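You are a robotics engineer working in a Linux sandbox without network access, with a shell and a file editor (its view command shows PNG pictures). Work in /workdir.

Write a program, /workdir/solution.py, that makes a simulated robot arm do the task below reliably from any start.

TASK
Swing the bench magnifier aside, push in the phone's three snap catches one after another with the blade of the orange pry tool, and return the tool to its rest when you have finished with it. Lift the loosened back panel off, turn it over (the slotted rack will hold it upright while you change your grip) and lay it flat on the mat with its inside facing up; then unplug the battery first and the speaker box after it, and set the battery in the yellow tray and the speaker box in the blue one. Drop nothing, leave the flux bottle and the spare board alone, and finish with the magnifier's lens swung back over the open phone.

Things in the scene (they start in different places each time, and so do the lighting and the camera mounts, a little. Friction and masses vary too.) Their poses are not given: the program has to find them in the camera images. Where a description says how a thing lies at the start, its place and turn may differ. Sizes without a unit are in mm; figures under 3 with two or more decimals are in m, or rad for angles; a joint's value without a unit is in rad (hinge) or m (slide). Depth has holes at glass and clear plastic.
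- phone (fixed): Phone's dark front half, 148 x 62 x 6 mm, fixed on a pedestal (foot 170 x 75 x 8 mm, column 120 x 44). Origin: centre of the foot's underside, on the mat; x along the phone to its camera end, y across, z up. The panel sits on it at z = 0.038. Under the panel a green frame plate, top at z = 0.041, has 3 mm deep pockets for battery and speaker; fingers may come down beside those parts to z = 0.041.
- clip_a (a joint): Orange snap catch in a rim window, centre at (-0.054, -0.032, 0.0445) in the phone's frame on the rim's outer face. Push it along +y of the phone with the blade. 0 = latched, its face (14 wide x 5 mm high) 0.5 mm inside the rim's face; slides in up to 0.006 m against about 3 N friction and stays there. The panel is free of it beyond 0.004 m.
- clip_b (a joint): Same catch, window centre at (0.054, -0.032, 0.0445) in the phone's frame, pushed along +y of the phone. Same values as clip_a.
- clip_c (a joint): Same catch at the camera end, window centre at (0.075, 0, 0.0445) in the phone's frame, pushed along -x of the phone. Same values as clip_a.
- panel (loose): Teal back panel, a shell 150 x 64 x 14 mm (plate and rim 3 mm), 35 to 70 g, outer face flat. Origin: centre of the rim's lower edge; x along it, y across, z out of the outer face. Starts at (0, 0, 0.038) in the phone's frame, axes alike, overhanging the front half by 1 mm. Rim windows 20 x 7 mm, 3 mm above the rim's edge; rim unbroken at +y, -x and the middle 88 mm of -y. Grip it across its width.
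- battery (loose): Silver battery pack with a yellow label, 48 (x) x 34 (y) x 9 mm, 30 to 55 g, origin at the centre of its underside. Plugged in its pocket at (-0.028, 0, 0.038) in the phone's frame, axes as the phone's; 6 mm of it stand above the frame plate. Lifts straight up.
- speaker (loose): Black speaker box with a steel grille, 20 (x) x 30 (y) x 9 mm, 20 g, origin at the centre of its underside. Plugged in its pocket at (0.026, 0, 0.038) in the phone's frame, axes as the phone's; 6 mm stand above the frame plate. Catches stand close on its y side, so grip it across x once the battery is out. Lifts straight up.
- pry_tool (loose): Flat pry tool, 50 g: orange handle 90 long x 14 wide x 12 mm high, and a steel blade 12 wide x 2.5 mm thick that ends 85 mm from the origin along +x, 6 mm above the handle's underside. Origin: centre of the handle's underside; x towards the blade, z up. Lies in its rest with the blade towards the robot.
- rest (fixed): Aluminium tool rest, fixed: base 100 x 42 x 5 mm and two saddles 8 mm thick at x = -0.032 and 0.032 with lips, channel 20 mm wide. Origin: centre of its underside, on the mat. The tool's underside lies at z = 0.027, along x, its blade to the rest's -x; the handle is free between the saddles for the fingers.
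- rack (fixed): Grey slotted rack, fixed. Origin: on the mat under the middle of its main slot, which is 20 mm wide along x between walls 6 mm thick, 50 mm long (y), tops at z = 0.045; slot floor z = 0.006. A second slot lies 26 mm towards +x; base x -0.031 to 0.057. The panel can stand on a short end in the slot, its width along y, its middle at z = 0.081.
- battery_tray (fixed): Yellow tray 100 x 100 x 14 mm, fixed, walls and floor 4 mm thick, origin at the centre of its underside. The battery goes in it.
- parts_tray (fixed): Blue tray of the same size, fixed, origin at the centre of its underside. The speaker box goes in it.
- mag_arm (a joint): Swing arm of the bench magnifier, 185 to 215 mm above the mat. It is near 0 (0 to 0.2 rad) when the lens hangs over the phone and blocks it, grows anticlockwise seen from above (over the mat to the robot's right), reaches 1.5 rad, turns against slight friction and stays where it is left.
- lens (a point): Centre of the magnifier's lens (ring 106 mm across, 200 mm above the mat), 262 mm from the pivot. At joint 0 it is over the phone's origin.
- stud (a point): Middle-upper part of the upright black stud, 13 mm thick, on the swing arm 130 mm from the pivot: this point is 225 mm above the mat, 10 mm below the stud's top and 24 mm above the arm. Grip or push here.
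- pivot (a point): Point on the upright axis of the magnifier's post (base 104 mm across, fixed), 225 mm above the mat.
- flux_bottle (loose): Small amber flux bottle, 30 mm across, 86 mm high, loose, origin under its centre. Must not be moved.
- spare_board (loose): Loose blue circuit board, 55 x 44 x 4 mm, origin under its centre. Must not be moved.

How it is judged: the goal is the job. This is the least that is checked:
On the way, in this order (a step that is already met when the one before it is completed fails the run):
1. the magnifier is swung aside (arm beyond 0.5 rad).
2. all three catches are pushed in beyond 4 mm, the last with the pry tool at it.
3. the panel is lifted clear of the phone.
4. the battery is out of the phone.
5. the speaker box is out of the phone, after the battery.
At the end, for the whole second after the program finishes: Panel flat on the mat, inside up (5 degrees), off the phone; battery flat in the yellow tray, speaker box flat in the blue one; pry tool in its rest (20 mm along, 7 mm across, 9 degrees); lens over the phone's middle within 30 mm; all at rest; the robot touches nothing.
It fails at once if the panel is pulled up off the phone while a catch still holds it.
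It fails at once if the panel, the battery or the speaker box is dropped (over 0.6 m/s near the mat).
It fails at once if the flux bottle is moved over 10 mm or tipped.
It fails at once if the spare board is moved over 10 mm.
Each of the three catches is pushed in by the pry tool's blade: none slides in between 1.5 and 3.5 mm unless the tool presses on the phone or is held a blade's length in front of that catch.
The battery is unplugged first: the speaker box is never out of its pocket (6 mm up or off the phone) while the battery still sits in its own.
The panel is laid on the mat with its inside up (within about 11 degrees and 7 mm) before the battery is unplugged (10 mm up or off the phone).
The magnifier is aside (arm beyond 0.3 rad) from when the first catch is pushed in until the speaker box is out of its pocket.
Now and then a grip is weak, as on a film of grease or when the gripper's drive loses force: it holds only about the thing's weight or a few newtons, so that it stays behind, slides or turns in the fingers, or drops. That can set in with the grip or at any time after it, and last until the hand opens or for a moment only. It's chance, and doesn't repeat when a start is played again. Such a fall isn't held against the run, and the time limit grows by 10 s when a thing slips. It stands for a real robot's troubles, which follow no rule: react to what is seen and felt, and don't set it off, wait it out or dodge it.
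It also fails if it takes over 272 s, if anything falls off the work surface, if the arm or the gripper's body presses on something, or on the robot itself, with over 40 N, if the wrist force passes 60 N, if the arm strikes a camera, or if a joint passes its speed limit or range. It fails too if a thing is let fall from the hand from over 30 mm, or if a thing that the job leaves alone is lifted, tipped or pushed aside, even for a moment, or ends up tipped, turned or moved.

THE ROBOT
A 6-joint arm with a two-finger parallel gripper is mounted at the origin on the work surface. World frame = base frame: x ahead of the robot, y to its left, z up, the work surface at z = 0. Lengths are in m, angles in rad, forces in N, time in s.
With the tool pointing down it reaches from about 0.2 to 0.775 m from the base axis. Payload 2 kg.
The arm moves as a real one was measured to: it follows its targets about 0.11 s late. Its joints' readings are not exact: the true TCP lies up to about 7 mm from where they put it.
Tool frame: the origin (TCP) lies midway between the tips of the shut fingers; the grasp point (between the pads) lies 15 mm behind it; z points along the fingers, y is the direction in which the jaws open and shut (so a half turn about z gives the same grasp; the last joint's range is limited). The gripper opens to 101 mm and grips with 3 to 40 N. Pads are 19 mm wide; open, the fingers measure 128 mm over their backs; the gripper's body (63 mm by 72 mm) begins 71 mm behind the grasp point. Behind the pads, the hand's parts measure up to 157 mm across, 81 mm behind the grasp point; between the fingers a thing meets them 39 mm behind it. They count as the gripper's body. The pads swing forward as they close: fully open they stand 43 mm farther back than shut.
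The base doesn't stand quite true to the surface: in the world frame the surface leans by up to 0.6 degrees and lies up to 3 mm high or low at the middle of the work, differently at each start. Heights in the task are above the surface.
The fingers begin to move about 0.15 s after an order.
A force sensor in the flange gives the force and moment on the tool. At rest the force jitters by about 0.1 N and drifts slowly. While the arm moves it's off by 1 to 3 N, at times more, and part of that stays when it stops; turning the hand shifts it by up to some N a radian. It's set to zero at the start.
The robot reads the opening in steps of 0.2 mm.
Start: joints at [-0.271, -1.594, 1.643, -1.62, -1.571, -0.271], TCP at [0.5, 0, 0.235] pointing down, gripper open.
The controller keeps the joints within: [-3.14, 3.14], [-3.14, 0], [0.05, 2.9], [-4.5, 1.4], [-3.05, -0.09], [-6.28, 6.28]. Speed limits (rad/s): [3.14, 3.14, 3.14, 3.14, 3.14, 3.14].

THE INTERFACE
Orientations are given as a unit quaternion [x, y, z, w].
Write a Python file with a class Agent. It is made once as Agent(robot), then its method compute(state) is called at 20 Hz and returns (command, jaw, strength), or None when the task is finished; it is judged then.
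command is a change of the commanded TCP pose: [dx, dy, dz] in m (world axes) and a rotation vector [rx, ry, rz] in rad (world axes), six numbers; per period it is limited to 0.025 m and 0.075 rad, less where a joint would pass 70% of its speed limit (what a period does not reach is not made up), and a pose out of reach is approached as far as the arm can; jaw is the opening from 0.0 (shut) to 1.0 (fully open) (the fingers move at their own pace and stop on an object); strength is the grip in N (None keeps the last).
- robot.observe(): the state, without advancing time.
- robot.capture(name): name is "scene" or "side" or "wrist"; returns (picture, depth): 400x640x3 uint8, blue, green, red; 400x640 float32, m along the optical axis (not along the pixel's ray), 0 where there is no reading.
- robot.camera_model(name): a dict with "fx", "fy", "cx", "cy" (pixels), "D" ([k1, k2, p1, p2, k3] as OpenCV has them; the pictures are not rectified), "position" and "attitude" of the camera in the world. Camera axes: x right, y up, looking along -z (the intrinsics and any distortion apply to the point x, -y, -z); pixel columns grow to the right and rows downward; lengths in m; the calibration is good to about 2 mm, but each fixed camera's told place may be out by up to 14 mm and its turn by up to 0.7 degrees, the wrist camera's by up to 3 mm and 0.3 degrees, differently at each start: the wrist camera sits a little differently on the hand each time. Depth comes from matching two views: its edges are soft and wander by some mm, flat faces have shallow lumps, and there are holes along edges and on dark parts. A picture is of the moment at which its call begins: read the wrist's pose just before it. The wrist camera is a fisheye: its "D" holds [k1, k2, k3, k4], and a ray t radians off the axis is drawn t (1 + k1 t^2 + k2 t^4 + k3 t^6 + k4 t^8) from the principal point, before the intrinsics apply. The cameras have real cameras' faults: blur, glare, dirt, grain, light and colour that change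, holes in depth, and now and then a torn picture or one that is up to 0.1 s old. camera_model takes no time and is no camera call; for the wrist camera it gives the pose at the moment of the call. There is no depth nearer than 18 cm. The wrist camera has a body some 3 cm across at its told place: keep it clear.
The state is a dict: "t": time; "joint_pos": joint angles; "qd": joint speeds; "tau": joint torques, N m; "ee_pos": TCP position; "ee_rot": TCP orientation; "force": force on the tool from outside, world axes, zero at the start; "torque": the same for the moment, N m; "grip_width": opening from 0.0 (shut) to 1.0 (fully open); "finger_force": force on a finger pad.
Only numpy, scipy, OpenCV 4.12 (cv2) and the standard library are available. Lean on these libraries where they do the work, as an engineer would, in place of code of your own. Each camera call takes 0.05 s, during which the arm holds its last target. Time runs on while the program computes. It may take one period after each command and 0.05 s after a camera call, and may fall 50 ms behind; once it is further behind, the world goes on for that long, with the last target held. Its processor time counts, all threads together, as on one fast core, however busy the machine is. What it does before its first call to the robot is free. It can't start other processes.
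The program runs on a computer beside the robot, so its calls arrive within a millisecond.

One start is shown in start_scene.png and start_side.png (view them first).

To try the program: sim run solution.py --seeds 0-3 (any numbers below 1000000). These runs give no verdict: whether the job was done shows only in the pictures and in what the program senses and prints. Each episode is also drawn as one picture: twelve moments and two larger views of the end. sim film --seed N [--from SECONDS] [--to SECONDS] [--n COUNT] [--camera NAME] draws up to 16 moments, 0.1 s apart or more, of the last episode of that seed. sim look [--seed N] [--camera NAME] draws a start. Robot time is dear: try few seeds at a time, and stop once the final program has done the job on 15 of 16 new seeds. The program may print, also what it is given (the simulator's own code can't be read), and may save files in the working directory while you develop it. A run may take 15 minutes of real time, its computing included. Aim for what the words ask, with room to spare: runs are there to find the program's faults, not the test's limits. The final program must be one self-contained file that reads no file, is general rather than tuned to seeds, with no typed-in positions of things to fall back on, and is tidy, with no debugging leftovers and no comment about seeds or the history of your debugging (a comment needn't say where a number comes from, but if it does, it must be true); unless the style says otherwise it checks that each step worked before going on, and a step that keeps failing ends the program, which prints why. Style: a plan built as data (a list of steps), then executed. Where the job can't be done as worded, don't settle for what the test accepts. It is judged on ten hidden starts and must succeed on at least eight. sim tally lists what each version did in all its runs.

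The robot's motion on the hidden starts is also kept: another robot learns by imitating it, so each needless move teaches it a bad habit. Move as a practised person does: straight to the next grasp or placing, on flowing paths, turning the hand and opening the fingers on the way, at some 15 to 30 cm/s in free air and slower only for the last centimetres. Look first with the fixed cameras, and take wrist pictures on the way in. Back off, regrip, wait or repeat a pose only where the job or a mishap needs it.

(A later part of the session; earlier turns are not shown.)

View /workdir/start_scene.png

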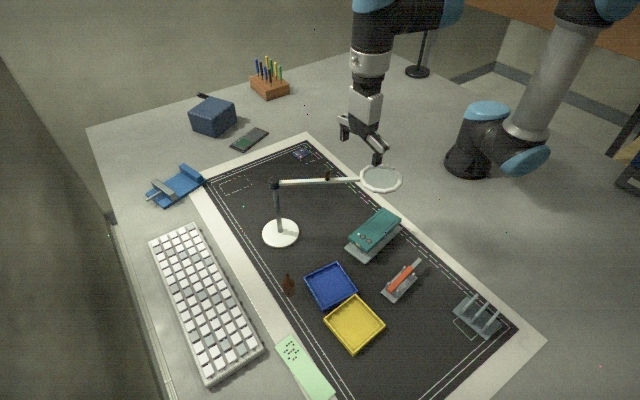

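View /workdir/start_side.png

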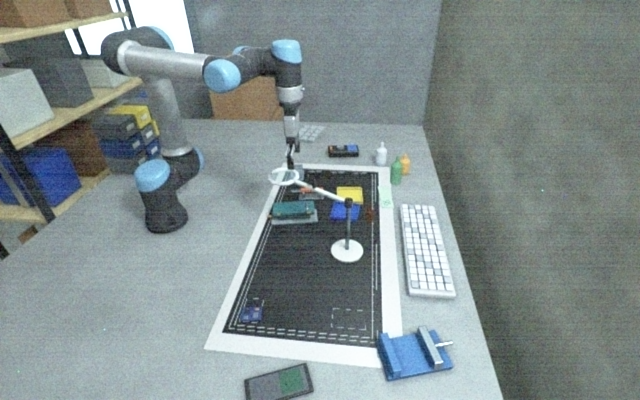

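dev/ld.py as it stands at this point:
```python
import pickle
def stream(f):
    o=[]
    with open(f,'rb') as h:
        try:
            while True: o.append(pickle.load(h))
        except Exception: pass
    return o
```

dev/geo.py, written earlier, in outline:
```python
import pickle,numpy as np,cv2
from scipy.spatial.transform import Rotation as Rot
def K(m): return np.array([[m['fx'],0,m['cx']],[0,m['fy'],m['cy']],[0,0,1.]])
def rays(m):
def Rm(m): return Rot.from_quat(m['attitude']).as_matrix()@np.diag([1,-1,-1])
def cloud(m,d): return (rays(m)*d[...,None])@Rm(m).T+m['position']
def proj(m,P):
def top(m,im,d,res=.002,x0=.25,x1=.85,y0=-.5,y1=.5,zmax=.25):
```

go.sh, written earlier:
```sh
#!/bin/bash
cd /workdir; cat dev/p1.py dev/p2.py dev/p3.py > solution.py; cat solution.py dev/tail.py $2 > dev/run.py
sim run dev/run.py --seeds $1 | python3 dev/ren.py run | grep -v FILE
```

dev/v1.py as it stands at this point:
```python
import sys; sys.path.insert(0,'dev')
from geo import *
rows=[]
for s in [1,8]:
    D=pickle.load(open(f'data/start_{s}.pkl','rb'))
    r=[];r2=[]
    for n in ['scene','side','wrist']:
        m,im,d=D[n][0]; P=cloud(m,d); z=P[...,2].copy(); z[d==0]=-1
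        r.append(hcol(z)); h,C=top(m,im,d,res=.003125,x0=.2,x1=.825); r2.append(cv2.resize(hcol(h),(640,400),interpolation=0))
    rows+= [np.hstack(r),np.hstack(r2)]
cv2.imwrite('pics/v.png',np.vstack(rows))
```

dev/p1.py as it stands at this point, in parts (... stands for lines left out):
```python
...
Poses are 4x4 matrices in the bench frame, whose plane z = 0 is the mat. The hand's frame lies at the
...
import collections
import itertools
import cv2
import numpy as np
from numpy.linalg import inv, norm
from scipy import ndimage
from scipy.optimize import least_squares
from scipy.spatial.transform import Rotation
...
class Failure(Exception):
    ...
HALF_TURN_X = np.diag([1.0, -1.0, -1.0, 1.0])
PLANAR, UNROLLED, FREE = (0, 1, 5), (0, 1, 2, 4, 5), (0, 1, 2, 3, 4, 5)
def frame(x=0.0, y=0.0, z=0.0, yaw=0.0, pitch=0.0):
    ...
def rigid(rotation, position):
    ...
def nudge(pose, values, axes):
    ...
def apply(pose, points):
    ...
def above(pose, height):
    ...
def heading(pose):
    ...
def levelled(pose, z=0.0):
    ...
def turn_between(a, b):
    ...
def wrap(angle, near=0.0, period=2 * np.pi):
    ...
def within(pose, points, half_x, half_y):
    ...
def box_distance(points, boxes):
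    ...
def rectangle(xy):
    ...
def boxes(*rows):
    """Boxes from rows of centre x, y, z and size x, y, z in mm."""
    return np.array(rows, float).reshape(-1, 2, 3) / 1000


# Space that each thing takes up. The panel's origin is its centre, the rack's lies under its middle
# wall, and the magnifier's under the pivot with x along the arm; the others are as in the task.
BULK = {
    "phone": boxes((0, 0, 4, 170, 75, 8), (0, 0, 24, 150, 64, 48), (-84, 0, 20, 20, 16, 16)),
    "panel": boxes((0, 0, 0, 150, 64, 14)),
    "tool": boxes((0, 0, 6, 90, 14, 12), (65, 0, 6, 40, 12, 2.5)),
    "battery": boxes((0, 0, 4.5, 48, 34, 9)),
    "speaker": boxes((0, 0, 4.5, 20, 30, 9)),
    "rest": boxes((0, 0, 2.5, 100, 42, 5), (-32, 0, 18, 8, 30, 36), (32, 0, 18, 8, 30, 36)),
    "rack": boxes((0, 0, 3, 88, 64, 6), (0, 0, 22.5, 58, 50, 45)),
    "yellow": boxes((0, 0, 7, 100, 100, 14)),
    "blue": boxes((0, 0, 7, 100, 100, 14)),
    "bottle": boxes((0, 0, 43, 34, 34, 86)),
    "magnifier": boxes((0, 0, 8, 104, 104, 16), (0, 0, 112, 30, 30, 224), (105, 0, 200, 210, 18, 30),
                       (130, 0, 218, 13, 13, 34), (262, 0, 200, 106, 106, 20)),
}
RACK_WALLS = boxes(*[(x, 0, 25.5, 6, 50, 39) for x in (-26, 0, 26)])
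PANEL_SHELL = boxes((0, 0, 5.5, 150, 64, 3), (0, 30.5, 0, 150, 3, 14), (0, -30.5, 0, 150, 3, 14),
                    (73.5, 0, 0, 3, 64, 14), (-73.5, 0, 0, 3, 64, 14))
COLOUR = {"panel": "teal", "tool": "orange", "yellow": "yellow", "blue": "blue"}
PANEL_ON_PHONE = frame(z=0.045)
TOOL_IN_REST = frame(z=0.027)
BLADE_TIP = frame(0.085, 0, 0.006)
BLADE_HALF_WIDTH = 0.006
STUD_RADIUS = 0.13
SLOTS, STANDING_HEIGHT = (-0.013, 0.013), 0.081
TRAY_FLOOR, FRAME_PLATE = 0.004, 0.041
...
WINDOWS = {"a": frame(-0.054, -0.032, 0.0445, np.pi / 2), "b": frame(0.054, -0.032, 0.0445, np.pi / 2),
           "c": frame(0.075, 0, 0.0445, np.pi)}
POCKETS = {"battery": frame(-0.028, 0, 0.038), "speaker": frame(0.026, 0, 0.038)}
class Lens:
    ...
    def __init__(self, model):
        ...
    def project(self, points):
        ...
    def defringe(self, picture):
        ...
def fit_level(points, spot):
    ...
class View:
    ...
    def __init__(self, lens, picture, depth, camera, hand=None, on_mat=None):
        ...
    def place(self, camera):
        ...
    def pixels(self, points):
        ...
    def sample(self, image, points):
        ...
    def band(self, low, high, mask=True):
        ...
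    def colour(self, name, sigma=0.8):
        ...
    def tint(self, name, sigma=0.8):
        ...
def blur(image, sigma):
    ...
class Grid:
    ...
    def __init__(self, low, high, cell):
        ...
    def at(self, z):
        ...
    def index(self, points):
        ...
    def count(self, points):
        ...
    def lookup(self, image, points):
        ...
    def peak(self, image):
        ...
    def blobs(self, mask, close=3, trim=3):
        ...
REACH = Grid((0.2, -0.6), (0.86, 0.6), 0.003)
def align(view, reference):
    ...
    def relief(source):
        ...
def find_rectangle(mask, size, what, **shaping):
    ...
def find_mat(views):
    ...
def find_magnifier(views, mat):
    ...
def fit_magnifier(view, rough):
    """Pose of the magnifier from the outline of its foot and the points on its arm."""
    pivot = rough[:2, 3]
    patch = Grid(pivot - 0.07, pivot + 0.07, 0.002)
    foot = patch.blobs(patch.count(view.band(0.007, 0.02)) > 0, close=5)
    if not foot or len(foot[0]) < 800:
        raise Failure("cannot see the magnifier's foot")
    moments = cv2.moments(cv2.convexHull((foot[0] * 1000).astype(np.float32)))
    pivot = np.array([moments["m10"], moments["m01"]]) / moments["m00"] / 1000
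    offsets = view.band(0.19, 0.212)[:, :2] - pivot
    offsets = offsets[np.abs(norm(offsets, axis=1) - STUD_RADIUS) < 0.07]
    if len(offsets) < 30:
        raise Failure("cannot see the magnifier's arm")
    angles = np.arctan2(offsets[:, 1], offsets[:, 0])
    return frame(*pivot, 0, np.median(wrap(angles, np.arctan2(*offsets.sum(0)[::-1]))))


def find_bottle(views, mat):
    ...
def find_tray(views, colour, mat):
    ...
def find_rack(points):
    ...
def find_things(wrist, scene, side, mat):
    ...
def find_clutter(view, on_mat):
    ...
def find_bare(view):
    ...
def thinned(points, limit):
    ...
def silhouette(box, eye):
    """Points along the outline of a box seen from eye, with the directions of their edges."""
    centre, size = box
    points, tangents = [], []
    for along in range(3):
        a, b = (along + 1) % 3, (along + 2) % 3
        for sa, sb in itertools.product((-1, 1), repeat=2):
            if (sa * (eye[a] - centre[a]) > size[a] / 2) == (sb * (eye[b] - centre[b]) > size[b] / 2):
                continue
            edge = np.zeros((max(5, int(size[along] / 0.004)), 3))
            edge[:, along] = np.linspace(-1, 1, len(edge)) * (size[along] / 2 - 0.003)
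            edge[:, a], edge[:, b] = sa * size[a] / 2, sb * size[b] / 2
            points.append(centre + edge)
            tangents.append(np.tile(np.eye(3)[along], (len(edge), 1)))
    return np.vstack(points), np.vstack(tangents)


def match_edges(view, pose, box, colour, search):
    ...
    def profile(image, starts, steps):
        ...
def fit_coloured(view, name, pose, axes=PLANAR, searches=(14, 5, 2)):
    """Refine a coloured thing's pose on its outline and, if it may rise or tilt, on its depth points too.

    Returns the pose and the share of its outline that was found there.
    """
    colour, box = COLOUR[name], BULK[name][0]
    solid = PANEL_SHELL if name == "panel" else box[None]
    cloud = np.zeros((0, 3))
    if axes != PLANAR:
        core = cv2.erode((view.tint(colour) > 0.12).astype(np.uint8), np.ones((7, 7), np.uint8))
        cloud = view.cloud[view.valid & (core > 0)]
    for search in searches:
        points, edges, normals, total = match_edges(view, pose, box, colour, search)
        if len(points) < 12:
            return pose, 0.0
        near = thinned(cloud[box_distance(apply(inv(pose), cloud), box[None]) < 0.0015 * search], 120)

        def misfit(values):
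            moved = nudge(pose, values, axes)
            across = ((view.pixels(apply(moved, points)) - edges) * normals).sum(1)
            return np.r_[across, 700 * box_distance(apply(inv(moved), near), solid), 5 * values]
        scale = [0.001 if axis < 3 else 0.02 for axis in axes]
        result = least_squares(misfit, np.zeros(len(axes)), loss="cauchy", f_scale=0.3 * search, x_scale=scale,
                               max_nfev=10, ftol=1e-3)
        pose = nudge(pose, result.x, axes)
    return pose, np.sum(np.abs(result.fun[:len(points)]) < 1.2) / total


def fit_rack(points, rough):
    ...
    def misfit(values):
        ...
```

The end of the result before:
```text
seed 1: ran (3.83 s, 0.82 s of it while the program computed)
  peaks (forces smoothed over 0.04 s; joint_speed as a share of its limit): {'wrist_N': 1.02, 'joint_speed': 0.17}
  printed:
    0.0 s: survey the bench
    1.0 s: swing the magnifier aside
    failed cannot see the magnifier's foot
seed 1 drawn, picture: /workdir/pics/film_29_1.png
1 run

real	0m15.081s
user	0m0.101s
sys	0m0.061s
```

```bash
cd /workdir; cat > dev/off.py <<'E'
import sys,time; sys.path.insert(0,'/workdir/dev')
from ld import *
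from geo import hcol
exec(open('/workdir/dev/p1.py').read()+open('/workdir/dev/p2.py').read()+open('/workdir/dev/p3.py').read())
np.set_printoptions(precision=3,suppress=True,linewidth=200)
_L={}
def views(seed):
    R=stream(f'/workdir/data/run_{seed}.pkl'); out=[]
    for r in R:
        if r[0]!='view' or r[1]!='wrist' or r[11] is None: continue
        if 'w' not in _L: _L['w']=Lens(r[3])
        v=View(_L['w'],r[4],r[5],r[6],r[7],lambda P:within(r[11],P,*r[12]-.025)); v.t,v.things,v.load,v.held=r[2],r[8],r[9],r[10]; out.append(v)
    return out
def logs(seed): return [r[1:] for r in stream(f'/workdir/data/run_{seed}.pkl') if r[0]=='log']
def draw(im,v,T,box,c=(0,255,0),k=1,off=(0,0)):
    pts,_=silhouette(box,apply(inv(T),v.camera[:3,3]))
    for u in v.pixels(apply(T,pts)): cv2.circle(im,tuple((((u-off)+.5)*k-.5).round().astype(int).tolist()),1,c,-1)
def sheet(V,name='pics/v.png',cols=4,k=1.5,depth=False):
    ims=[]
    for v in V:
        im=cv2.resize(v.picture[50:290,160:480],None,fx=k,fy=k,interpolation=cv2.INTER_CUBIC)
        im=np.clip(im*max(1,min(3,70/np.median(im))),0,255).astype(np.uint8)
        cv2.putText(im,'%.1f'%v.t,(5,20),0,.6,(0,255,255),1); ims.append(im)
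        if depth:
            z=v.cloud[...,2].copy(); z[~v.valid]=-1; ims.append(cv2.resize(hcol(z,*depth)[50:290,160:480],None,fx=k,fy=k,interpolation=0))
    while len(ims)%cols: ims.append(ims[0]*0)
    cv2.imwrite(name,np.vstack([np.hstack(ims[i:i+cols]) for i in range(0,len(ims),cols)]))
E
python3 - <<'E'
exec(open('dev/off.py').read())
V=views(1); v=V[0]; print(v.things['magnifier'],v.hand,v.level)
P=v.band(-.01,.03); P=P[norm(P[:,:2]-v.things['magnifier'][:2,3],axis=1)<.045]; print(len(P),np.percentile(P[:,2],[5,50,95]))
E
```

```text
[[-0.865 -0.502 -0.     0.691]
 [ 0.502 -0.865  0.    -0.267]
 [-0.     0.     1.     0.   ]
 [ 0.     0.     0.     1.   ]] [[ 0.866  0.501  0.     0.579]
 [-0.501  0.866 -0.    -0.202]
 [-0.    -0.     1.     0.255]
 [ 0.     0.     0.     1.   ]] [[ 1.    -0.    -0.001  0.   ]
 [-0.     1.    -0.002  0.   ]
 [ 0.001  0.002  1.     0.001]
 [ 0.     0.     0.     1.   ]]
703 [0.011 0.013 0.015]
```

```bash
cd /workdir; python3 - <<'E'
s=open('dev/p1.py').read()
s=s.replace('''    foot = patch.blobs(patch.count(view.band(0.007, 0.02)) > 0, close=5)
    if not foot or len(foot[0]) < 800:
        raise Failure("cannot see the magnifier's foot")
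    moments = cv2.moments(cv2.convexHull((foot[0] * 1000).astype(np.float32)))
''','''    pieces = [blob for blob in patch.blobs(patch.count(view.band(0.009, 0.017)) > 0, close=5) if len(blob) > 100]
    if sum(map(len, pieces)) < 800:
        raise Failure("cannot see the magnifier's foot")
    moments = cv2.moments(cv2.convexHull((np.vstack(pieces) * 1000).astype(np.float32)))
''')
open('dev/p1.py','w').write(s)
E
time dev/go.sh 1
```

```text
seed 1: ran (15.25 s, 0.85 s of it while the program computed)
  peaks (forces smoothed over 0.04 s; joint_speed as a share of its limit): {'wrist_N': 17.5, 'joint_speed': 0.41}
  printed:
    0.0 s: survey the bench
    1.1 s: swing the magnifier aside
    5.4 s: take the pry tool
    9.7 s: push catch a
    a slant 0.0 moved [-0.152  0.485  0.38 ] tip [-9.387  1.603 -0.042]
    a slant 0.0 moved [-0.238  0.571 -0.044] tip [4.382 0.594 0.206]
    failed the blade went only 4.4 mm in
seed 1 drawn, picture: /workdir/pics/film_30_1.png
1 run

real	0m33.995s
user	0m0.089s
sys	0m0.012s
```

```bash
cd /workdir; python3 - <<'E'
exec(open('dev/off.py').read())
V=views(1); v=V[-2]; W=v.things['phone']@WINDOWS['a']; W=V[-1].things['phone']@WINDOWS['a']
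for st,sent,op,b,load in logs(1)[-50:]:
    f=lambda T:(inv(W)@inv(b)@T@v.held@BLADE_TIP)[:3,3]*1e3
    print('%.2f'%st['t'],f(sent),f(Arm.tcp(st)),st['force']@W[:3,:3],'%.1f'%(st['grip_width']*101))
sheet(V[-4:],cols=2,k=3)
E
```

View /workdir/pics/v.png

```text
11.40 [25.951 -5.919 41.917] [ 49.26  -10.892  70.72 ] [10.134 -2.362 -2.274] 12.3
11.45 [18.012 -4.36  32.309] [41.524 -9.3   61.131] [ 9.697 -2.138 -0.919] 12.3
11.50 [10.012 -2.807 22.7  ] [33.689 -7.708 51.533] [10.298 -1.415 -0.909] 12.3
11.55 [ 3.299 -1.517 14.693] [25.834 -6.135 41.928] [ 9.508 -1.643  1.261] 12.3
11.60 [-2.103 -0.486  8.287] [17.943 -4.564 32.367] [10.651 -0.338 -1.117] 12.3
11.65 [-6.172  0.286  3.483] [10.571 -3.026 23.391] [ 8.384 -1.43  -0.896] 12.3
11.70 [-8.893  0.801  0.28 ] [ 4.15  -1.659 15.557] [ 9.615 -1.278 -2.52 ] 12.3
11.75 [-10.256   1.059  -1.322] [-1.112 -0.536  9.2  ] [ 8.913 -2.153 -0.799] 12.3
11.80 [-10.256   1.059  -1.322] [-5.123  0.263  4.419] [ 9.681 -2.545 -1.125] 12.3
11.85 [-10.256   1.059  -1.322] [-7.871  0.804  1.241] [ 9.092 -1.674  0.014] 12.3
11.90 [-9.954  1.014 -1.267] [-9.23   1.121 -0.423] [ 9.969 -2.427 -0.191] 12.3
12.00 [-9.349  0.926 -1.157] [-10.069   1.145  -1.28 ] [ 9.05  -2.922 -0.706] 12.3
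12.05 [-8.442  0.794 -0.991] [-10.041   1.088  -1.316] [ 9.406 -2.681 -0.244] 12.3
12.10 [-7.232  0.618 -0.771] [-9.687  0.998 -1.267] [ 9.665 -3.015 -0.811] 12.3
12.15 [-5.949  0.441 -0.551] [-9.101  0.921 -1.171] [ 9.526 -2.708 -0.756] 12.3
12.20 [-4.593  0.265 -0.33 ] [-8.214  0.79  -1.006] [ 9.958 -2.71  -0.491] 12.3
12.25 [-3.465  0.132 -0.165] [-7.124  0.631 -0.79 ] [ 9.779 -2.669 -0.389] 12.3
12.30 [-2.565  0.044 -0.055] [-5.871  0.471 -0.586] [ 9.585 -2.895  0.237] 12.3
12.35 [-1.894 -0.     0.   ] [-4.651  0.32  -0.391] [ 8.928 -2.863 -0.765] 12.3
12.40 [-1.452 -0.     0.   ] [-3.566  0.181 -0.224] [ 8.948 -2.604 -0.157] 12.3
12.45 [-1.01 -0.    0.  ] [-2.68   0.087 -0.111] [ 9.39  -2.547  0.047] 12.3
12.50 [-0.567 -0.     0.   ] [-2.025  0.065 -0.066] [ 7.589 -2.439 -0.442] 12.3
12.55 [-0.125  0.     0.   ] [-1.838  0.033  0.027] [ 6.32  -2.559 -0.053] 12.3
12.60 [ 0.317 -0.     0.   ] [-1.429  0.025  0.055] [ 6.611 -2.264 -0.168] 12.3
12.65 [ 0.76 -0.    0.  ] [-0.99   0.032  0.045] [ 6.792 -2.372 -0.056] 12.3
12.70 [ 1.202 -0.     0.   ] [-0.539  0.025  0.05 ] [ 6.579 -2.092  0.107] 12.3
12.75 [ 1.644 -0.     0.   ] [-0.091  0.029  0.048] [ 6.22  -1.651 -0.36 ] 12.3
12.80 [ 2.087 -0.     0.   ] [0.35  0.027 0.055] [ 6.37  -2.225 -0.651] 12.3
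12.85 [ 2.529 -0.     0.   ] [0.798 0.034 0.051] [ 6.577 -2.677 -0.58 ] 12.3
12.90 [ 2.971 -0.     0.   ] [1.237 0.059 0.033] [ 6.476 -3.06  -0.791] 12.3
12.95 [ 3.413 -0.     0.   ] [1.678 0.049 0.031] [ 6.507 -2.362 -0.17 ] 12.3
13.00 [ 3.856 -0.     0.   ] [2.126 0.047 0.042] [ 5.477 -2.3   -0.497] 12.3
13.05 [ 4.298 -0.     0.   ] [2.559 0.046 0.043] [ 6.207 -2.002 -0.399] 12.3
13.10 [ 4.74 -0.    0.  ] [3.017 0.053 0.045] [ 6.298 -2.207 -0.712] 12.3
13.15 [ 5.183 -0.     0.   ] [3.439 0.053 0.046] [ 6.205 -1.945 -0.526] 12.3
13.20 [ 5.625 -0.     0.   ] [3.887 0.047 0.044] [ 6.033 -1.726 -0.357] 12.3
13.25 [ 6.067 -0.     0.   ] [4.143 0.052 0.069] [ 3.612 -2.523 -0.545] 12.3
13.30 [3.776 0.04  0.323] [4.261 0.014 0.149] [ 1.528 -2.291 -0.551] 12.3
13.40 [2.855 0.033 0.298] [4.331 0.025 0.265] [-0.685 -2.222 -0.742] 12.3
13.45 [1.472 0.022 0.262] [4.055 0.087 0.317] [ 5.461 -2.298 -0.806] 12.3
13.50 [-0.372  0.007  0.213] [3.677 0.05  0.307] [ 9.999 -2.473 -0.219] 12.3
13.55 [-2.676 -0.011  0.151] [2.7   0.074 0.253] [10.067 -2.851 -0.43 ] 12.3
13.60 [-5.442 -0.033  0.078] [1.238 0.046 0.233] [ 9.511 -2.439 -0.649] 12.3
13.65 [-7.747 -0.052  0.016] [-0.633  0.011  0.193] [10.022 -3.236 -0.918] 12.3
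13.70 [-9.591 -0.066 -0.033] [-2.921  0.004  0.141] [ 9.827 -2.342 -1.601] 12.3
13.75 [-10.973  -0.077  -0.07 ] [-5.313 -0.013  0.074] [ 9.582 -3.201 -0.374] 12.3
13.80 [-11.895  -0.085  -0.094] [-7.494 -0.034  0.015] [ 9.023 -2.929 -0.917] 12.3
13.85 [-12.356  -0.088  -0.107] [-9.273 -0.048 -0.052] [10.243 -2.8   -1.394] 12.3
13.90 [-12.356  -0.088  -0.107] [-10.645  -0.035  -0.111] [10.018 -2.515 -0.767] 12.3
13.95 [-12.356  -0.088  -0.107] [-11.586  -0.073  -0.126] [ 9.983 -2.187 -0.749] 12.3
```

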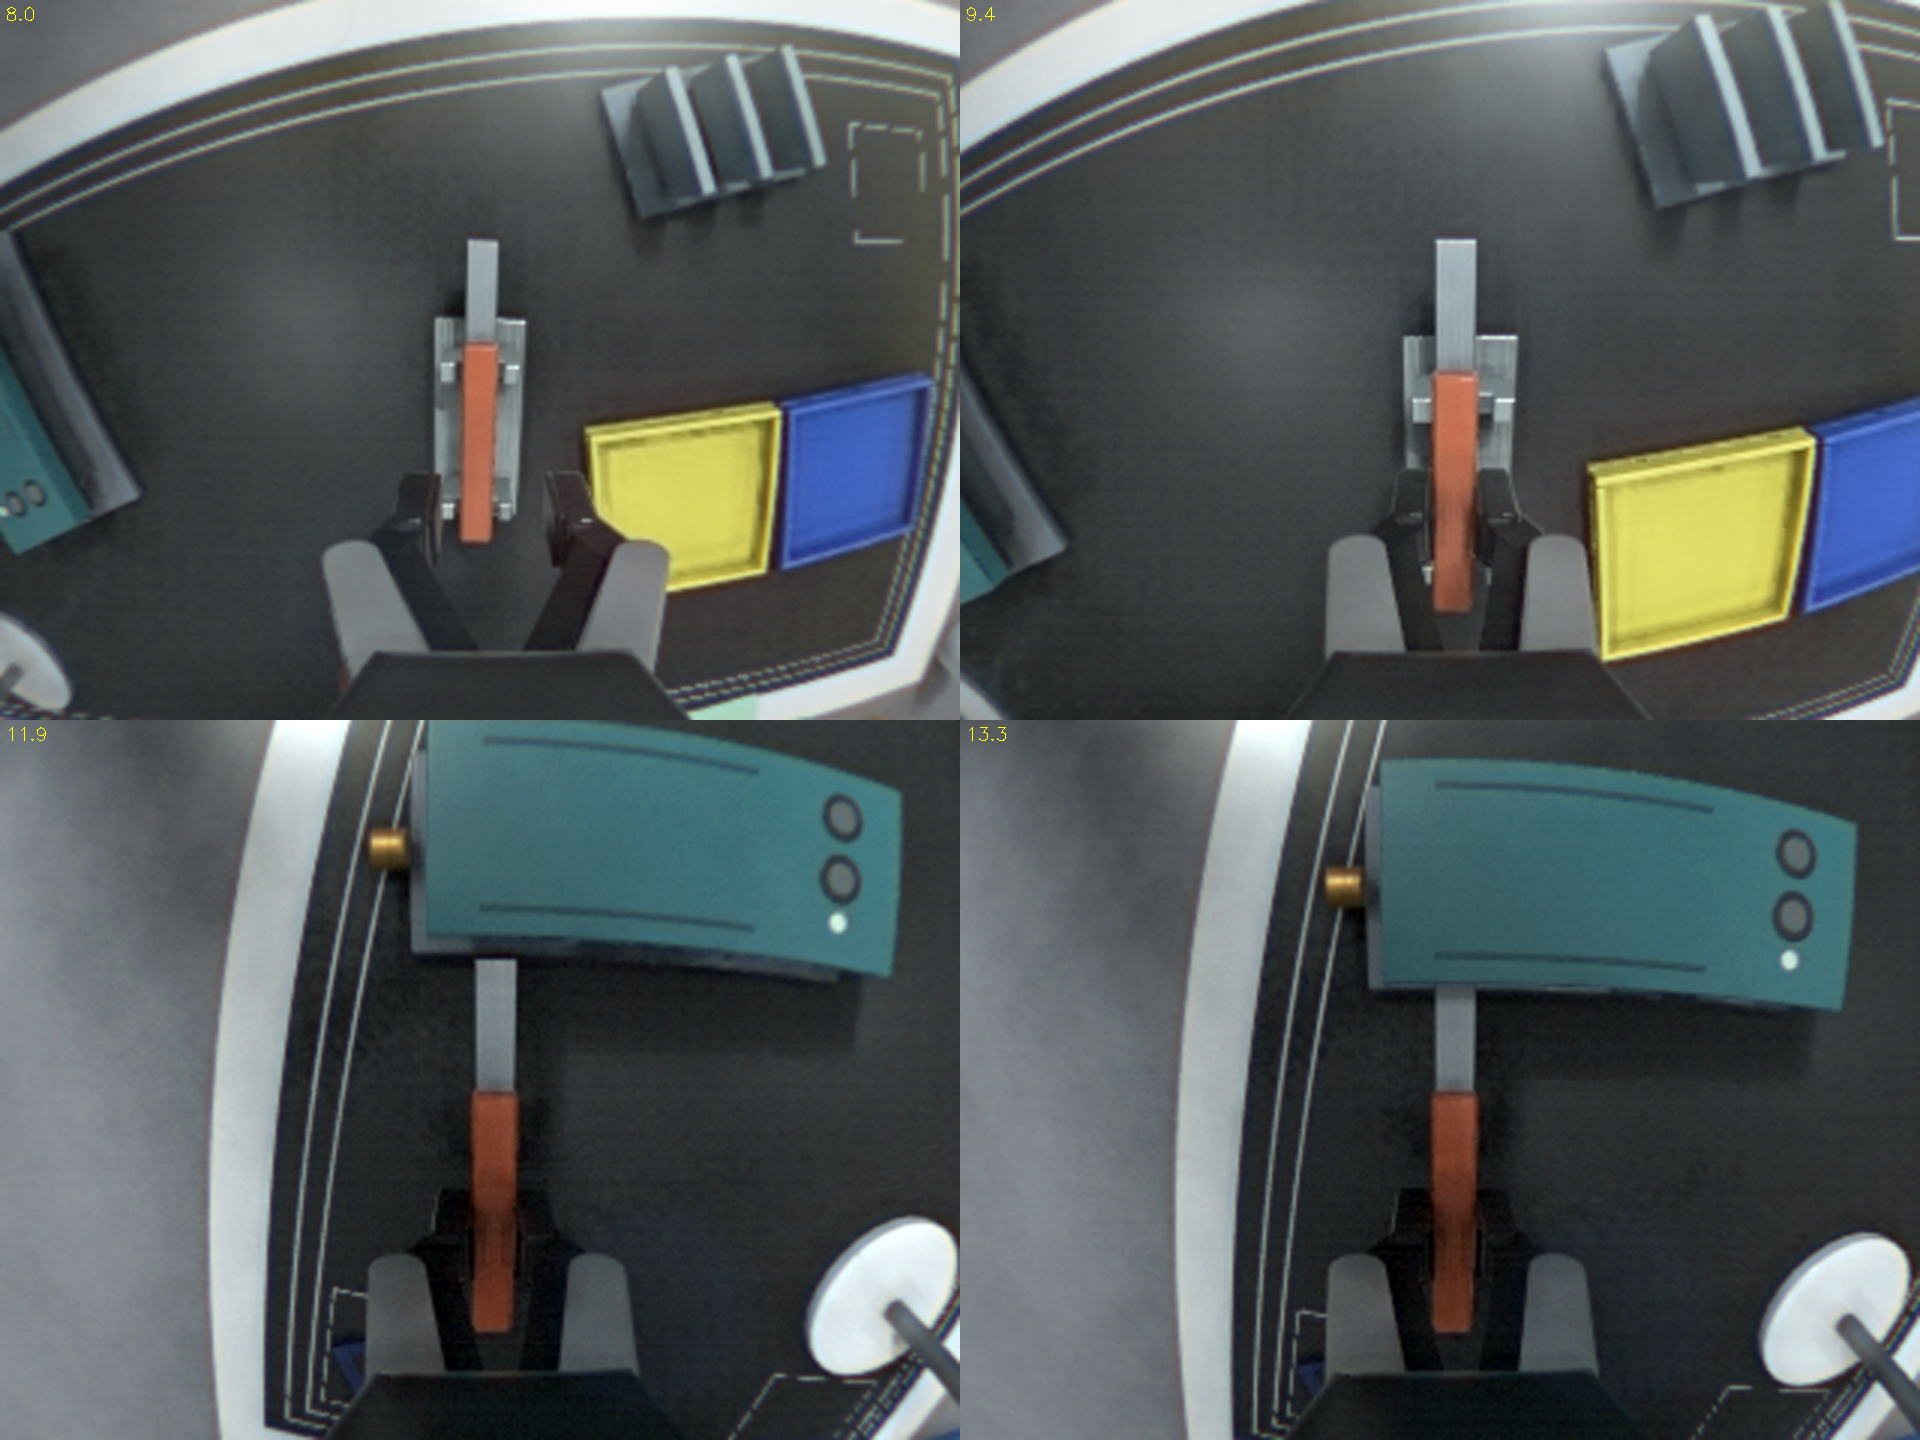

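```bash
cd /workdir; python3 - <<'E'
exec(open('dev/off.py').read())
V=views(1); ims=[]
for v in V[-2:]:
    p,q=fit_coloured(v,'panel',levelled(v.things['panel'],.045))
    pts,e,n,tot=match_edges(v,p,BULK['panel'][0],'teal',4)
    r=((e-v.pixels(apply(p,pts)))*n).sum(1)
    for nm,m in (('-y',pts[:,1]<-.0319),('+y',pts[:,1]>.0319),('-x',pts[:,0]<-.0749),('+x',pts[:,0]>.0749)): print(nm,r[m][::3],pts[m,2][:1])
    t=inv(v.level)@v.hand@v.held
    k=6; im=cv2.resize(v.picture[30:270,290:450],None,fx=k,fy=k,interpolation=cv2.INTER_CUBIC); im=cv2.convertScaleAbs(im,alpha=2)
    draw(im,v,p,BULK['panel'][0],k=k,off=(290,30)); draw(im,v,t,BULK['tool'][0],k=k,off=(290,30)); draw(im,v,t,BULK['tool'][1],k=k,off=(290,30),c=(0,0,255)); ims.append(im)
    print(v.held, v.level)
cv2.imwrite('pics/v.png',np.hstack(ims))
E
```

View /workdir/pics/v.png

```text
-y [-0.5  -0.25 -0.25 -0.75  0.   -0.25 -0.25 -0.25 -0.25 -0.5  -0.5  -0.5  -0.25 -0.5  -0.25  0.  ] [-0.007]
+y [-1.   -1.   -1.   -0.75 -0.75 -0.75 -0.75 -0.75 -0.5  -0.5  -0.5  -0.5  -0.25] [0.007]
-x [ 0.    0.25  0.    0.    0.   -0.25 -0.5 ] [0.007]
+x [ 0.    0.    0.25  0.    0.    0.   -0.25] [0.007]
[[ 1.     0.002 -0.001 -0.   ]
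 [-0.002  1.    -0.     0.   ]
 [ 0.001  0.     1.     0.005]
 [ 0.     0.     0.     1.   ]] [[ 1.    -0.    -0.002  0.   ]
 [-0.     1.    -0.     0.   ]
 [ 0.002  0.     1.     0.   ]
 [ 0.     0.     0.     1.   ]]
-y [ 0.   -0.75  0.    0.25  0.25  0.25  0.   -0.25  0.25  0.    0.   -0.25 -0.25] [0.007]
+y [ 0.    0.    0.    0.    0.    0.   -0.25  0.   -0.25  0.    0.   -0.25 -0.25] [0.007]
-x [ 0.    0.    0.5   0.   -0.25  0.25] [0.007]
+x [0.   0.   0.25 0.25 0.   0.25] [0.007]
[[ 1.     0.002 -0.001 -0.   ]
 [-0.002  1.    -0.     0.   ]
 [ 0.001  0.     1.     0.005]
 [ 0.     0.     0.     1.   ]] [[ 1.    -0.    -0.002  0.   ]
 [-0.     1.    -0.     0.   ]
 [ 0.002  0.     1.     0.001]
 [ 0.     0.     0.     1.   ]]
```

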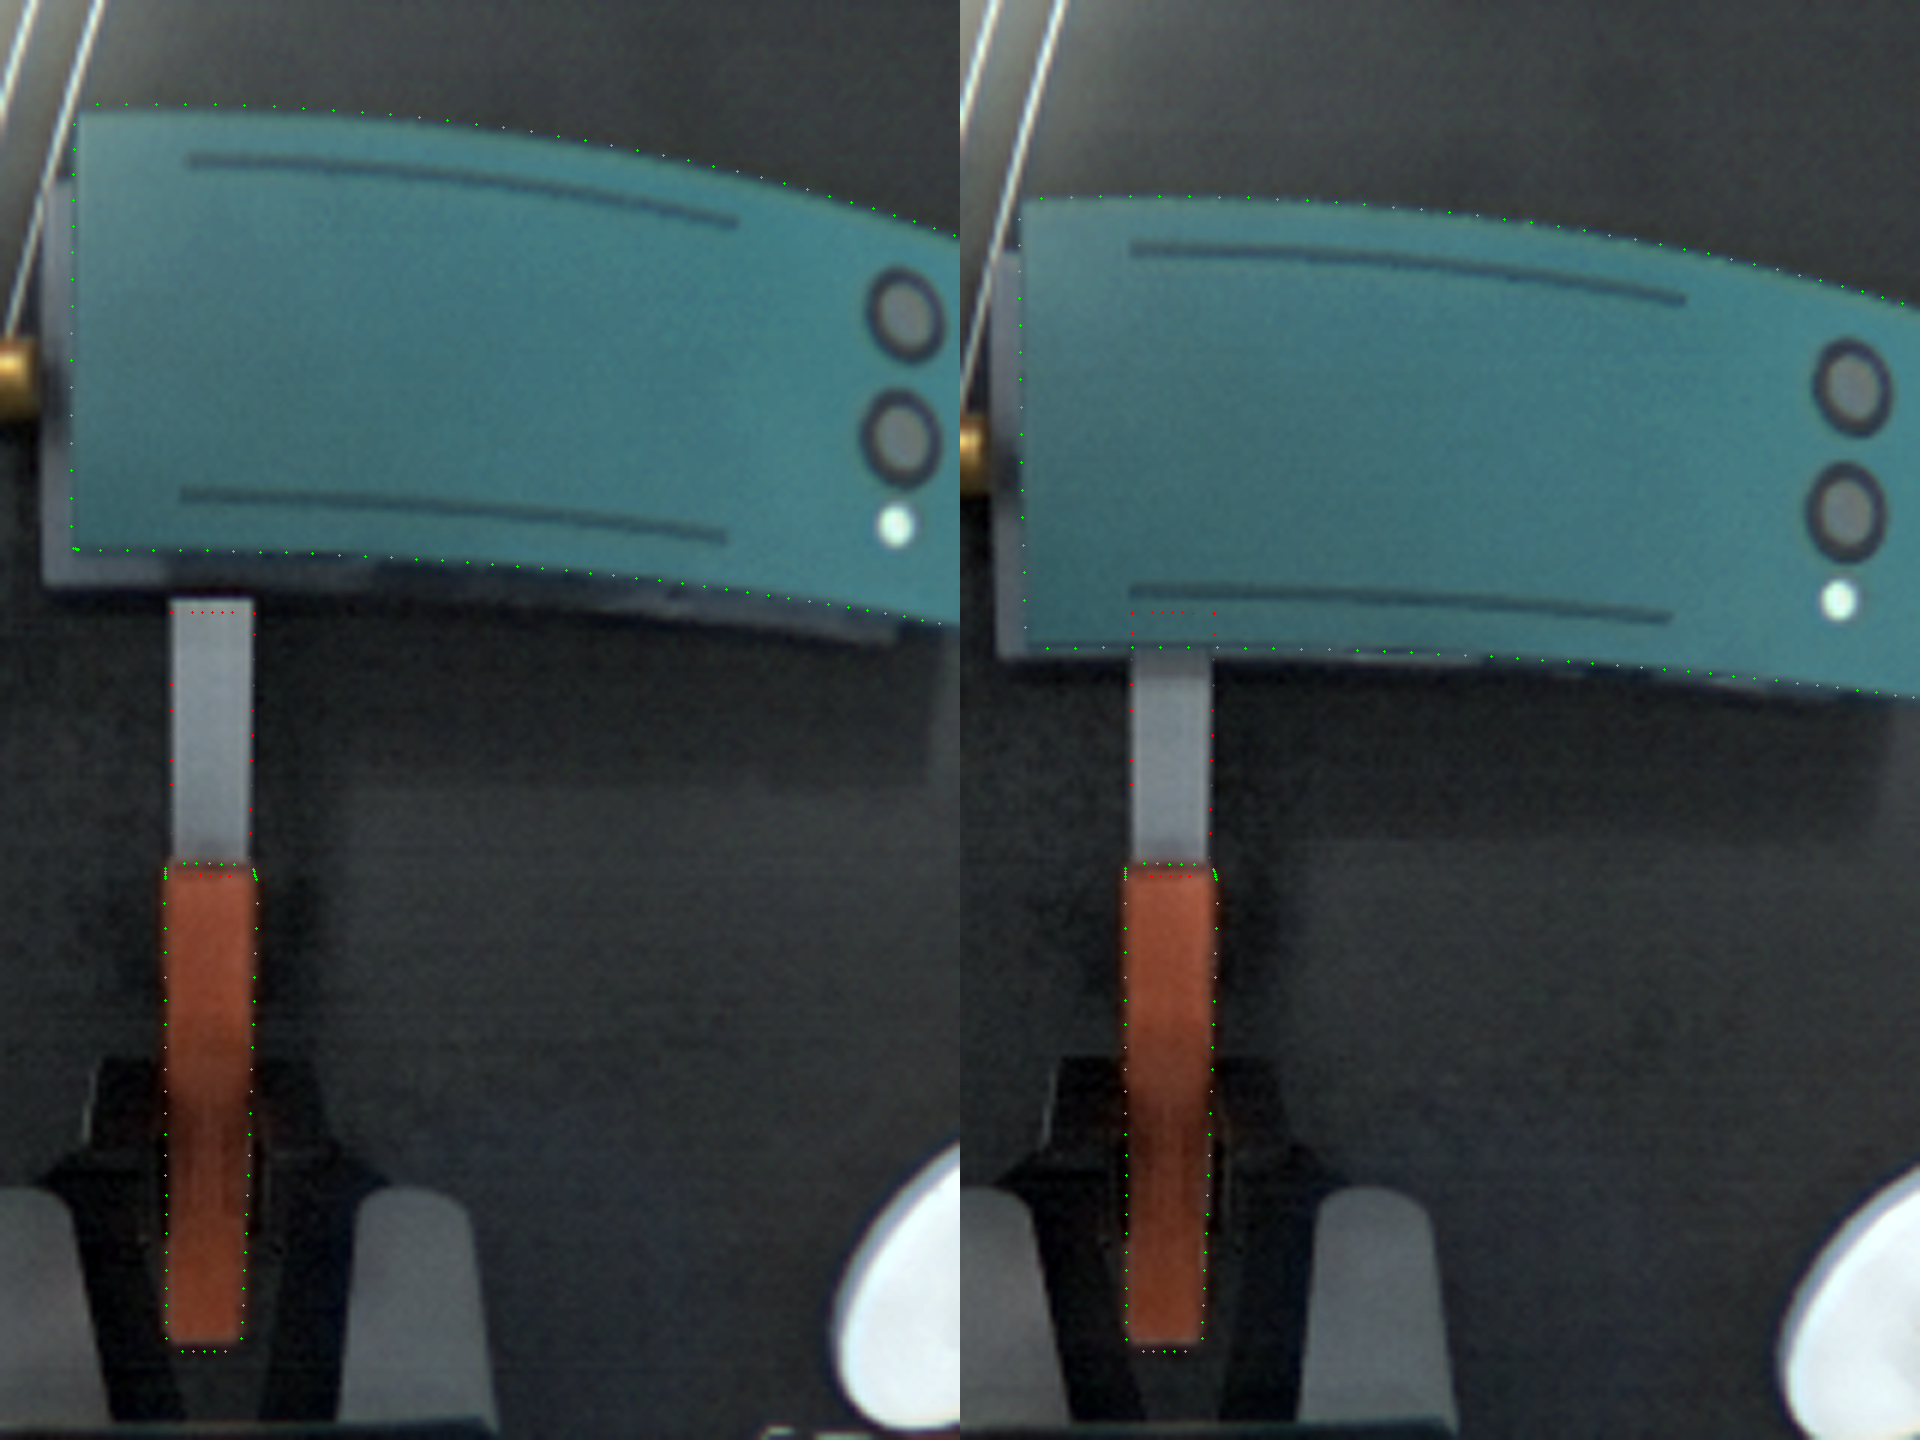

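```bash
cd /workdir; python3 - <<'E'
s=open('dev/p1.py').read()
s=s.replace('''COLOUR = {"panel": "teal", "tool": "orange", "yellow": "yellow", "blue": "blue"}
''','''# Colour of each thing that is found by it, and the box whose outline shows in that colour.
COLOURED = {"panel": ("teal", BULK["panel"][0]), "tool": ("orange", boxes((0, 0, 11, 90, 14, 2))[0]),
            "yellow": ("yellow", BULK["yellow"][0]), "blue": ("blue", BULK["blue"][0])}
''').replace('''    colour, box = COLOUR[name], BULK[name][0]
    solid = PANEL_SHELL if name == "panel" else box[None]
''','''    colour, box = COLOURED[name]
    solid = PANEL_SHELL if name == "panel" else BULK[name]
''').replace('''edge = np.zeros((max(5, int(size[along] / 0.004)), 3))
            edge[:, along] = np.linspace(-1, 1, len(edge)) * (size[along] / 2 - 0.003)''','''edge = np.zeros((int(np.clip(size[along] / 0.002, 1, 30)), 3))
            edge[:, along] = np.linspace(-1, 1, len(edge)) * max(size[along] / 2 - 0.003, 0)''')
open('dev/p1.py','w').write(s)
E
time dev/go.sh 1
```

```text
seed 1: ran (36.14 s, 0.64 s of it while the program computed)
  peaks (forces smoothed over 0.04 s; joint_speed as a share of its limit): {'wrist_N': 17.78, 'joint_speed': 0.49}
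  printed:
    0.0 s: survey the bench
    0.8 s: swing the magnifier aside
    5.2 s: take the pry tool
    9.5 s: push catch a
    a slant 0.0 moved [0.186 0.374 0.453] tip [-9.291  2.37  -0.057]
    a slant 0.0 moved [ 0.08   0.499 -0.17 ] tip [7.073 0.448 0.1  ]
    13.8 s: push catch b
    b slant 0.0 moved [ 0.186  0.48  -0.377] tip [-13.119   1.119   0.229]
    b slant 0.0 moved [ 0.237  0.465 -0.459] tip [ 7.131  0.045 -0.198]
    16.9 s: push catch c
    c slant 0.0 moved [ 0.1   -0.013  0.361] tip [-13.331   0.665   1.55 ]
    c slant 0.0 moved [-0.018 -0.014 -0.631] tip [ 6.558 -0.318 -0.281]
    21.1 s: return the pry tool
    tool down -3.9848501245630386e-05
    24.1 s: lift the panel
    grip [ 0.498 -0.106  0.035 -2.932  0.647  0.004] 0.051254019483230516
    27.2 s: stand the panel in the rack
    stand (-0.013, 0, 1.5707963267948966) {(-0.013, 0, 1.5707963267948966): np.float64(0.07488619614158112), (-0.013, 3.141592653589793, 1.5707963267948966): np.float64(0.06398372979416887), (0.013, 0, 1.5707963267948966): np.float64(0.07685580279115746), (0.013, 3.141592653589793, 1.5707963267948966): np.float64(0.07260872008026792)}
    panel in hand [ 1.06   0.107  0.025  0.    -0.585  0.055]
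    stand down -0.0020340560326449347
    32.7 s: change the grip
    failed cannot make out the panel
seed 1 drawn, picture: /workdir/pics/film_31_1.png
1 run

real	0m53.209s
user	0m0.086s
sys	0m0.015s
```

```bash
cd /workdir; python3 - <<'E'
exec(open('dev/off.py').read())
V=views(1)[-5:-1]; sheet(V,cols=4,depth=(0,.16))
for st,sent,op,b,load in logs(1):
    if 31.3<st['t']<33: print('%.2f'%st['t'],sent[:3,3]*1e3,st['ee_pos']*1e3,st['force'],st['torque'],'%.1f'%(st['grip_width']*101))
E
sim film --seed 1 --from 25 --to 36 --n 12 --camera scene
```

View /workdir/pics/v.png

```text
31.34 [432.466 237.468  75.571] [432.537 237.432  82.186] [-9.139  5.547  1.063] [ 1.467  0.207 -0.142] 62.9
31.39 [432.443 237.473  74.353] [432.491 237.454  79.514] [-9.045  6.006  1.441] [ 1.476  0.202 -0.148] 62.9
31.44 [432.425 237.477  73.395] [432.417 237.44   77.376] [-9.04   5.65   1.511] [ 1.467  0.204 -0.154] 62.9
31.49 [432.411 237.48   72.697] [432.402 237.435  75.764] [-9.069  5.488  0.539] [ 1.476  0.208 -0.149] 62.9
31.54 [432.403 237.481  72.26 ] [432.37  237.442  74.471] [-8.482  5.696  0.596] [ 1.457  0.201 -0.142] 62.9
31.59 [432.395 237.483  71.822] [432.354 237.451  73.509] [-8.959  5.918  0.812] [ 1.451  0.198 -0.151] 62.9
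31.64 [432.387 237.485  71.385] [432.348 237.458  72.792] [-8.715  5.819  0.801] [ 1.448  0.194 -0.165] 62.9
31.69 [432.378 237.487  70.947] [432.351 237.472  72.257] [-9.3    5.656  0.391] [ 1.442  0.2   -0.15 ] 62.9
31.74 [432.37  237.488  70.51 ] [432.35  237.463  71.793] [-9.059  5.372  1.129] [ 1.451  0.195 -0.154] 62.9
31.79 [432.362 237.49   70.072] [432.347 237.487  71.341] [-9.062  5.57   1.127] [ 1.44   0.194 -0.154] 62.9
31.84 [432.353 237.492  69.635] [432.328 237.483  70.89 ] [-9.013  5.532  1.353] [ 1.435  0.193 -0.153] 62.9
31.89 [432.345 237.494  69.198] [432.331 237.47   70.462] [-8.859  5.931  0.784] [ 1.444  0.197 -0.154] 62.9
31.94 [432.337 237.495  68.76 ] [432.319 237.49   70.024] [-8.947  6.047  0.591] [ 1.439  0.197 -0.151] 62.9
31.99 [432.328 237.497  68.323] [432.326 237.484  69.604] [-9.011  5.776  0.962] [ 1.427  0.192 -0.147] 62.9
32.04 [432.32  237.499  67.885] [432.301 237.498  69.147] [-8.495  5.556  1.176] [ 1.441  0.19  -0.139] 62.9
32.09 [432.313 237.5    67.521] [432.295 237.489  68.703] [-8.972  5.812  0.837] [ 1.438  0.201 -0.157] 62.9
32.14 [432.307 237.501  67.229] [432.294 237.495  68.277] [-8.68   5.571  0.523] [ 1.445  0.188 -0.15 ] 62.9
32.19 [432.303 237.502  67.011] [432.285 237.499  67.869] [-9.372  5.712  2.074] [ 1.165  0.175 -0.234] 62.9
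32.24 [432.405 237.458  67.756] [432.405 237.458  67.756] [-10.181   5.077   7.33 ] [-0.097  0.079 -0.46 ] 62.9
32.29 [432.405 237.458  67.756] [432.499 237.47   67.719] [-10.428   5.272   9.039] [-0.504  0.062 -0.552] 62.9
32.34 [432.405 237.458  67.756] [432.506 237.419  67.79 ] [-9.384  5.644  4.645] [ 0.532  0.062 -0.277] 62.9
32.39 [432.405 237.458  67.756] [432.476 237.453  67.83 ] [-8.773  5.432  2.913] [ 0.931  0.073 -0.175] 62.9
32.44 [432.405 237.458  67.756] [432.424 237.45   67.768] [-9.2    5.685  1.89 ] [ 1.278  0.176 -0.159] 68.1
32.49 [432.234 238.378  68.453] [432.415 237.469  67.768] [-9.268  6.215  2.04 ] [ 1.279  0.165 -0.16 ] 74.5
32.54 [431.891 240.218  69.846] [432.349 237.493  67.779] [-8.991  5.769  2.04 ] [ 1.275  0.176 -0.163] 80.6
32.59 [431.378 242.977  71.937] [432.241 237.868  68.044] [-9.069  5.118  0.819] [ 1.287  0.163 -0.145] 83.9
32.64 [430.693 246.657  74.725] [432.045 238.887  68.846] [-8.149  5.088  0.57 ] [ 1.291  0.158 -0.149] 83.9
32.69 [429.836 251.256  78.209] [431.704 240.737  70.263] [-9.174  4.701  0.759] [ 1.287  0.158 -0.155] 83.9
32.74 [429.035 255.62   82.32 ] [431.184 243.498  72.35 ] [-8.697  4.263  1.044] [ 1.291  0.159 -0.149] 83.9
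32.79 [428.46  258.83   86.361] [430.532 247.17   75.126] [-8.956  5.823  0.878] [ 1.358  0.182 -0.14 ] 83.9
32.84 [428.111 260.884  90.331] [429.769 251.306  78.424] [-8.972  5.86   1.049] [ 1.41   0.19  -0.144] 83.9
32.89 [427.989 261.784  94.23 ] [429.057 255.201  82.082] [-8.674  7.12   1.189] [ 1.431  0.197 -0.147] 83.9
32.94 [428.093 261.528  98.06 ] [428.513 258.215  85.885] [-8.849  7.111  1.661] [ 1.424  0.199 -0.157] 83.9
32.99 [428.42  260.119 101.662] [428.042 260.181  89.719] [-10.555   7.152   1.125] [ 1.4    0.202 -0.151] 83.9
picture: /workdir/pics/part_0_1.png
```

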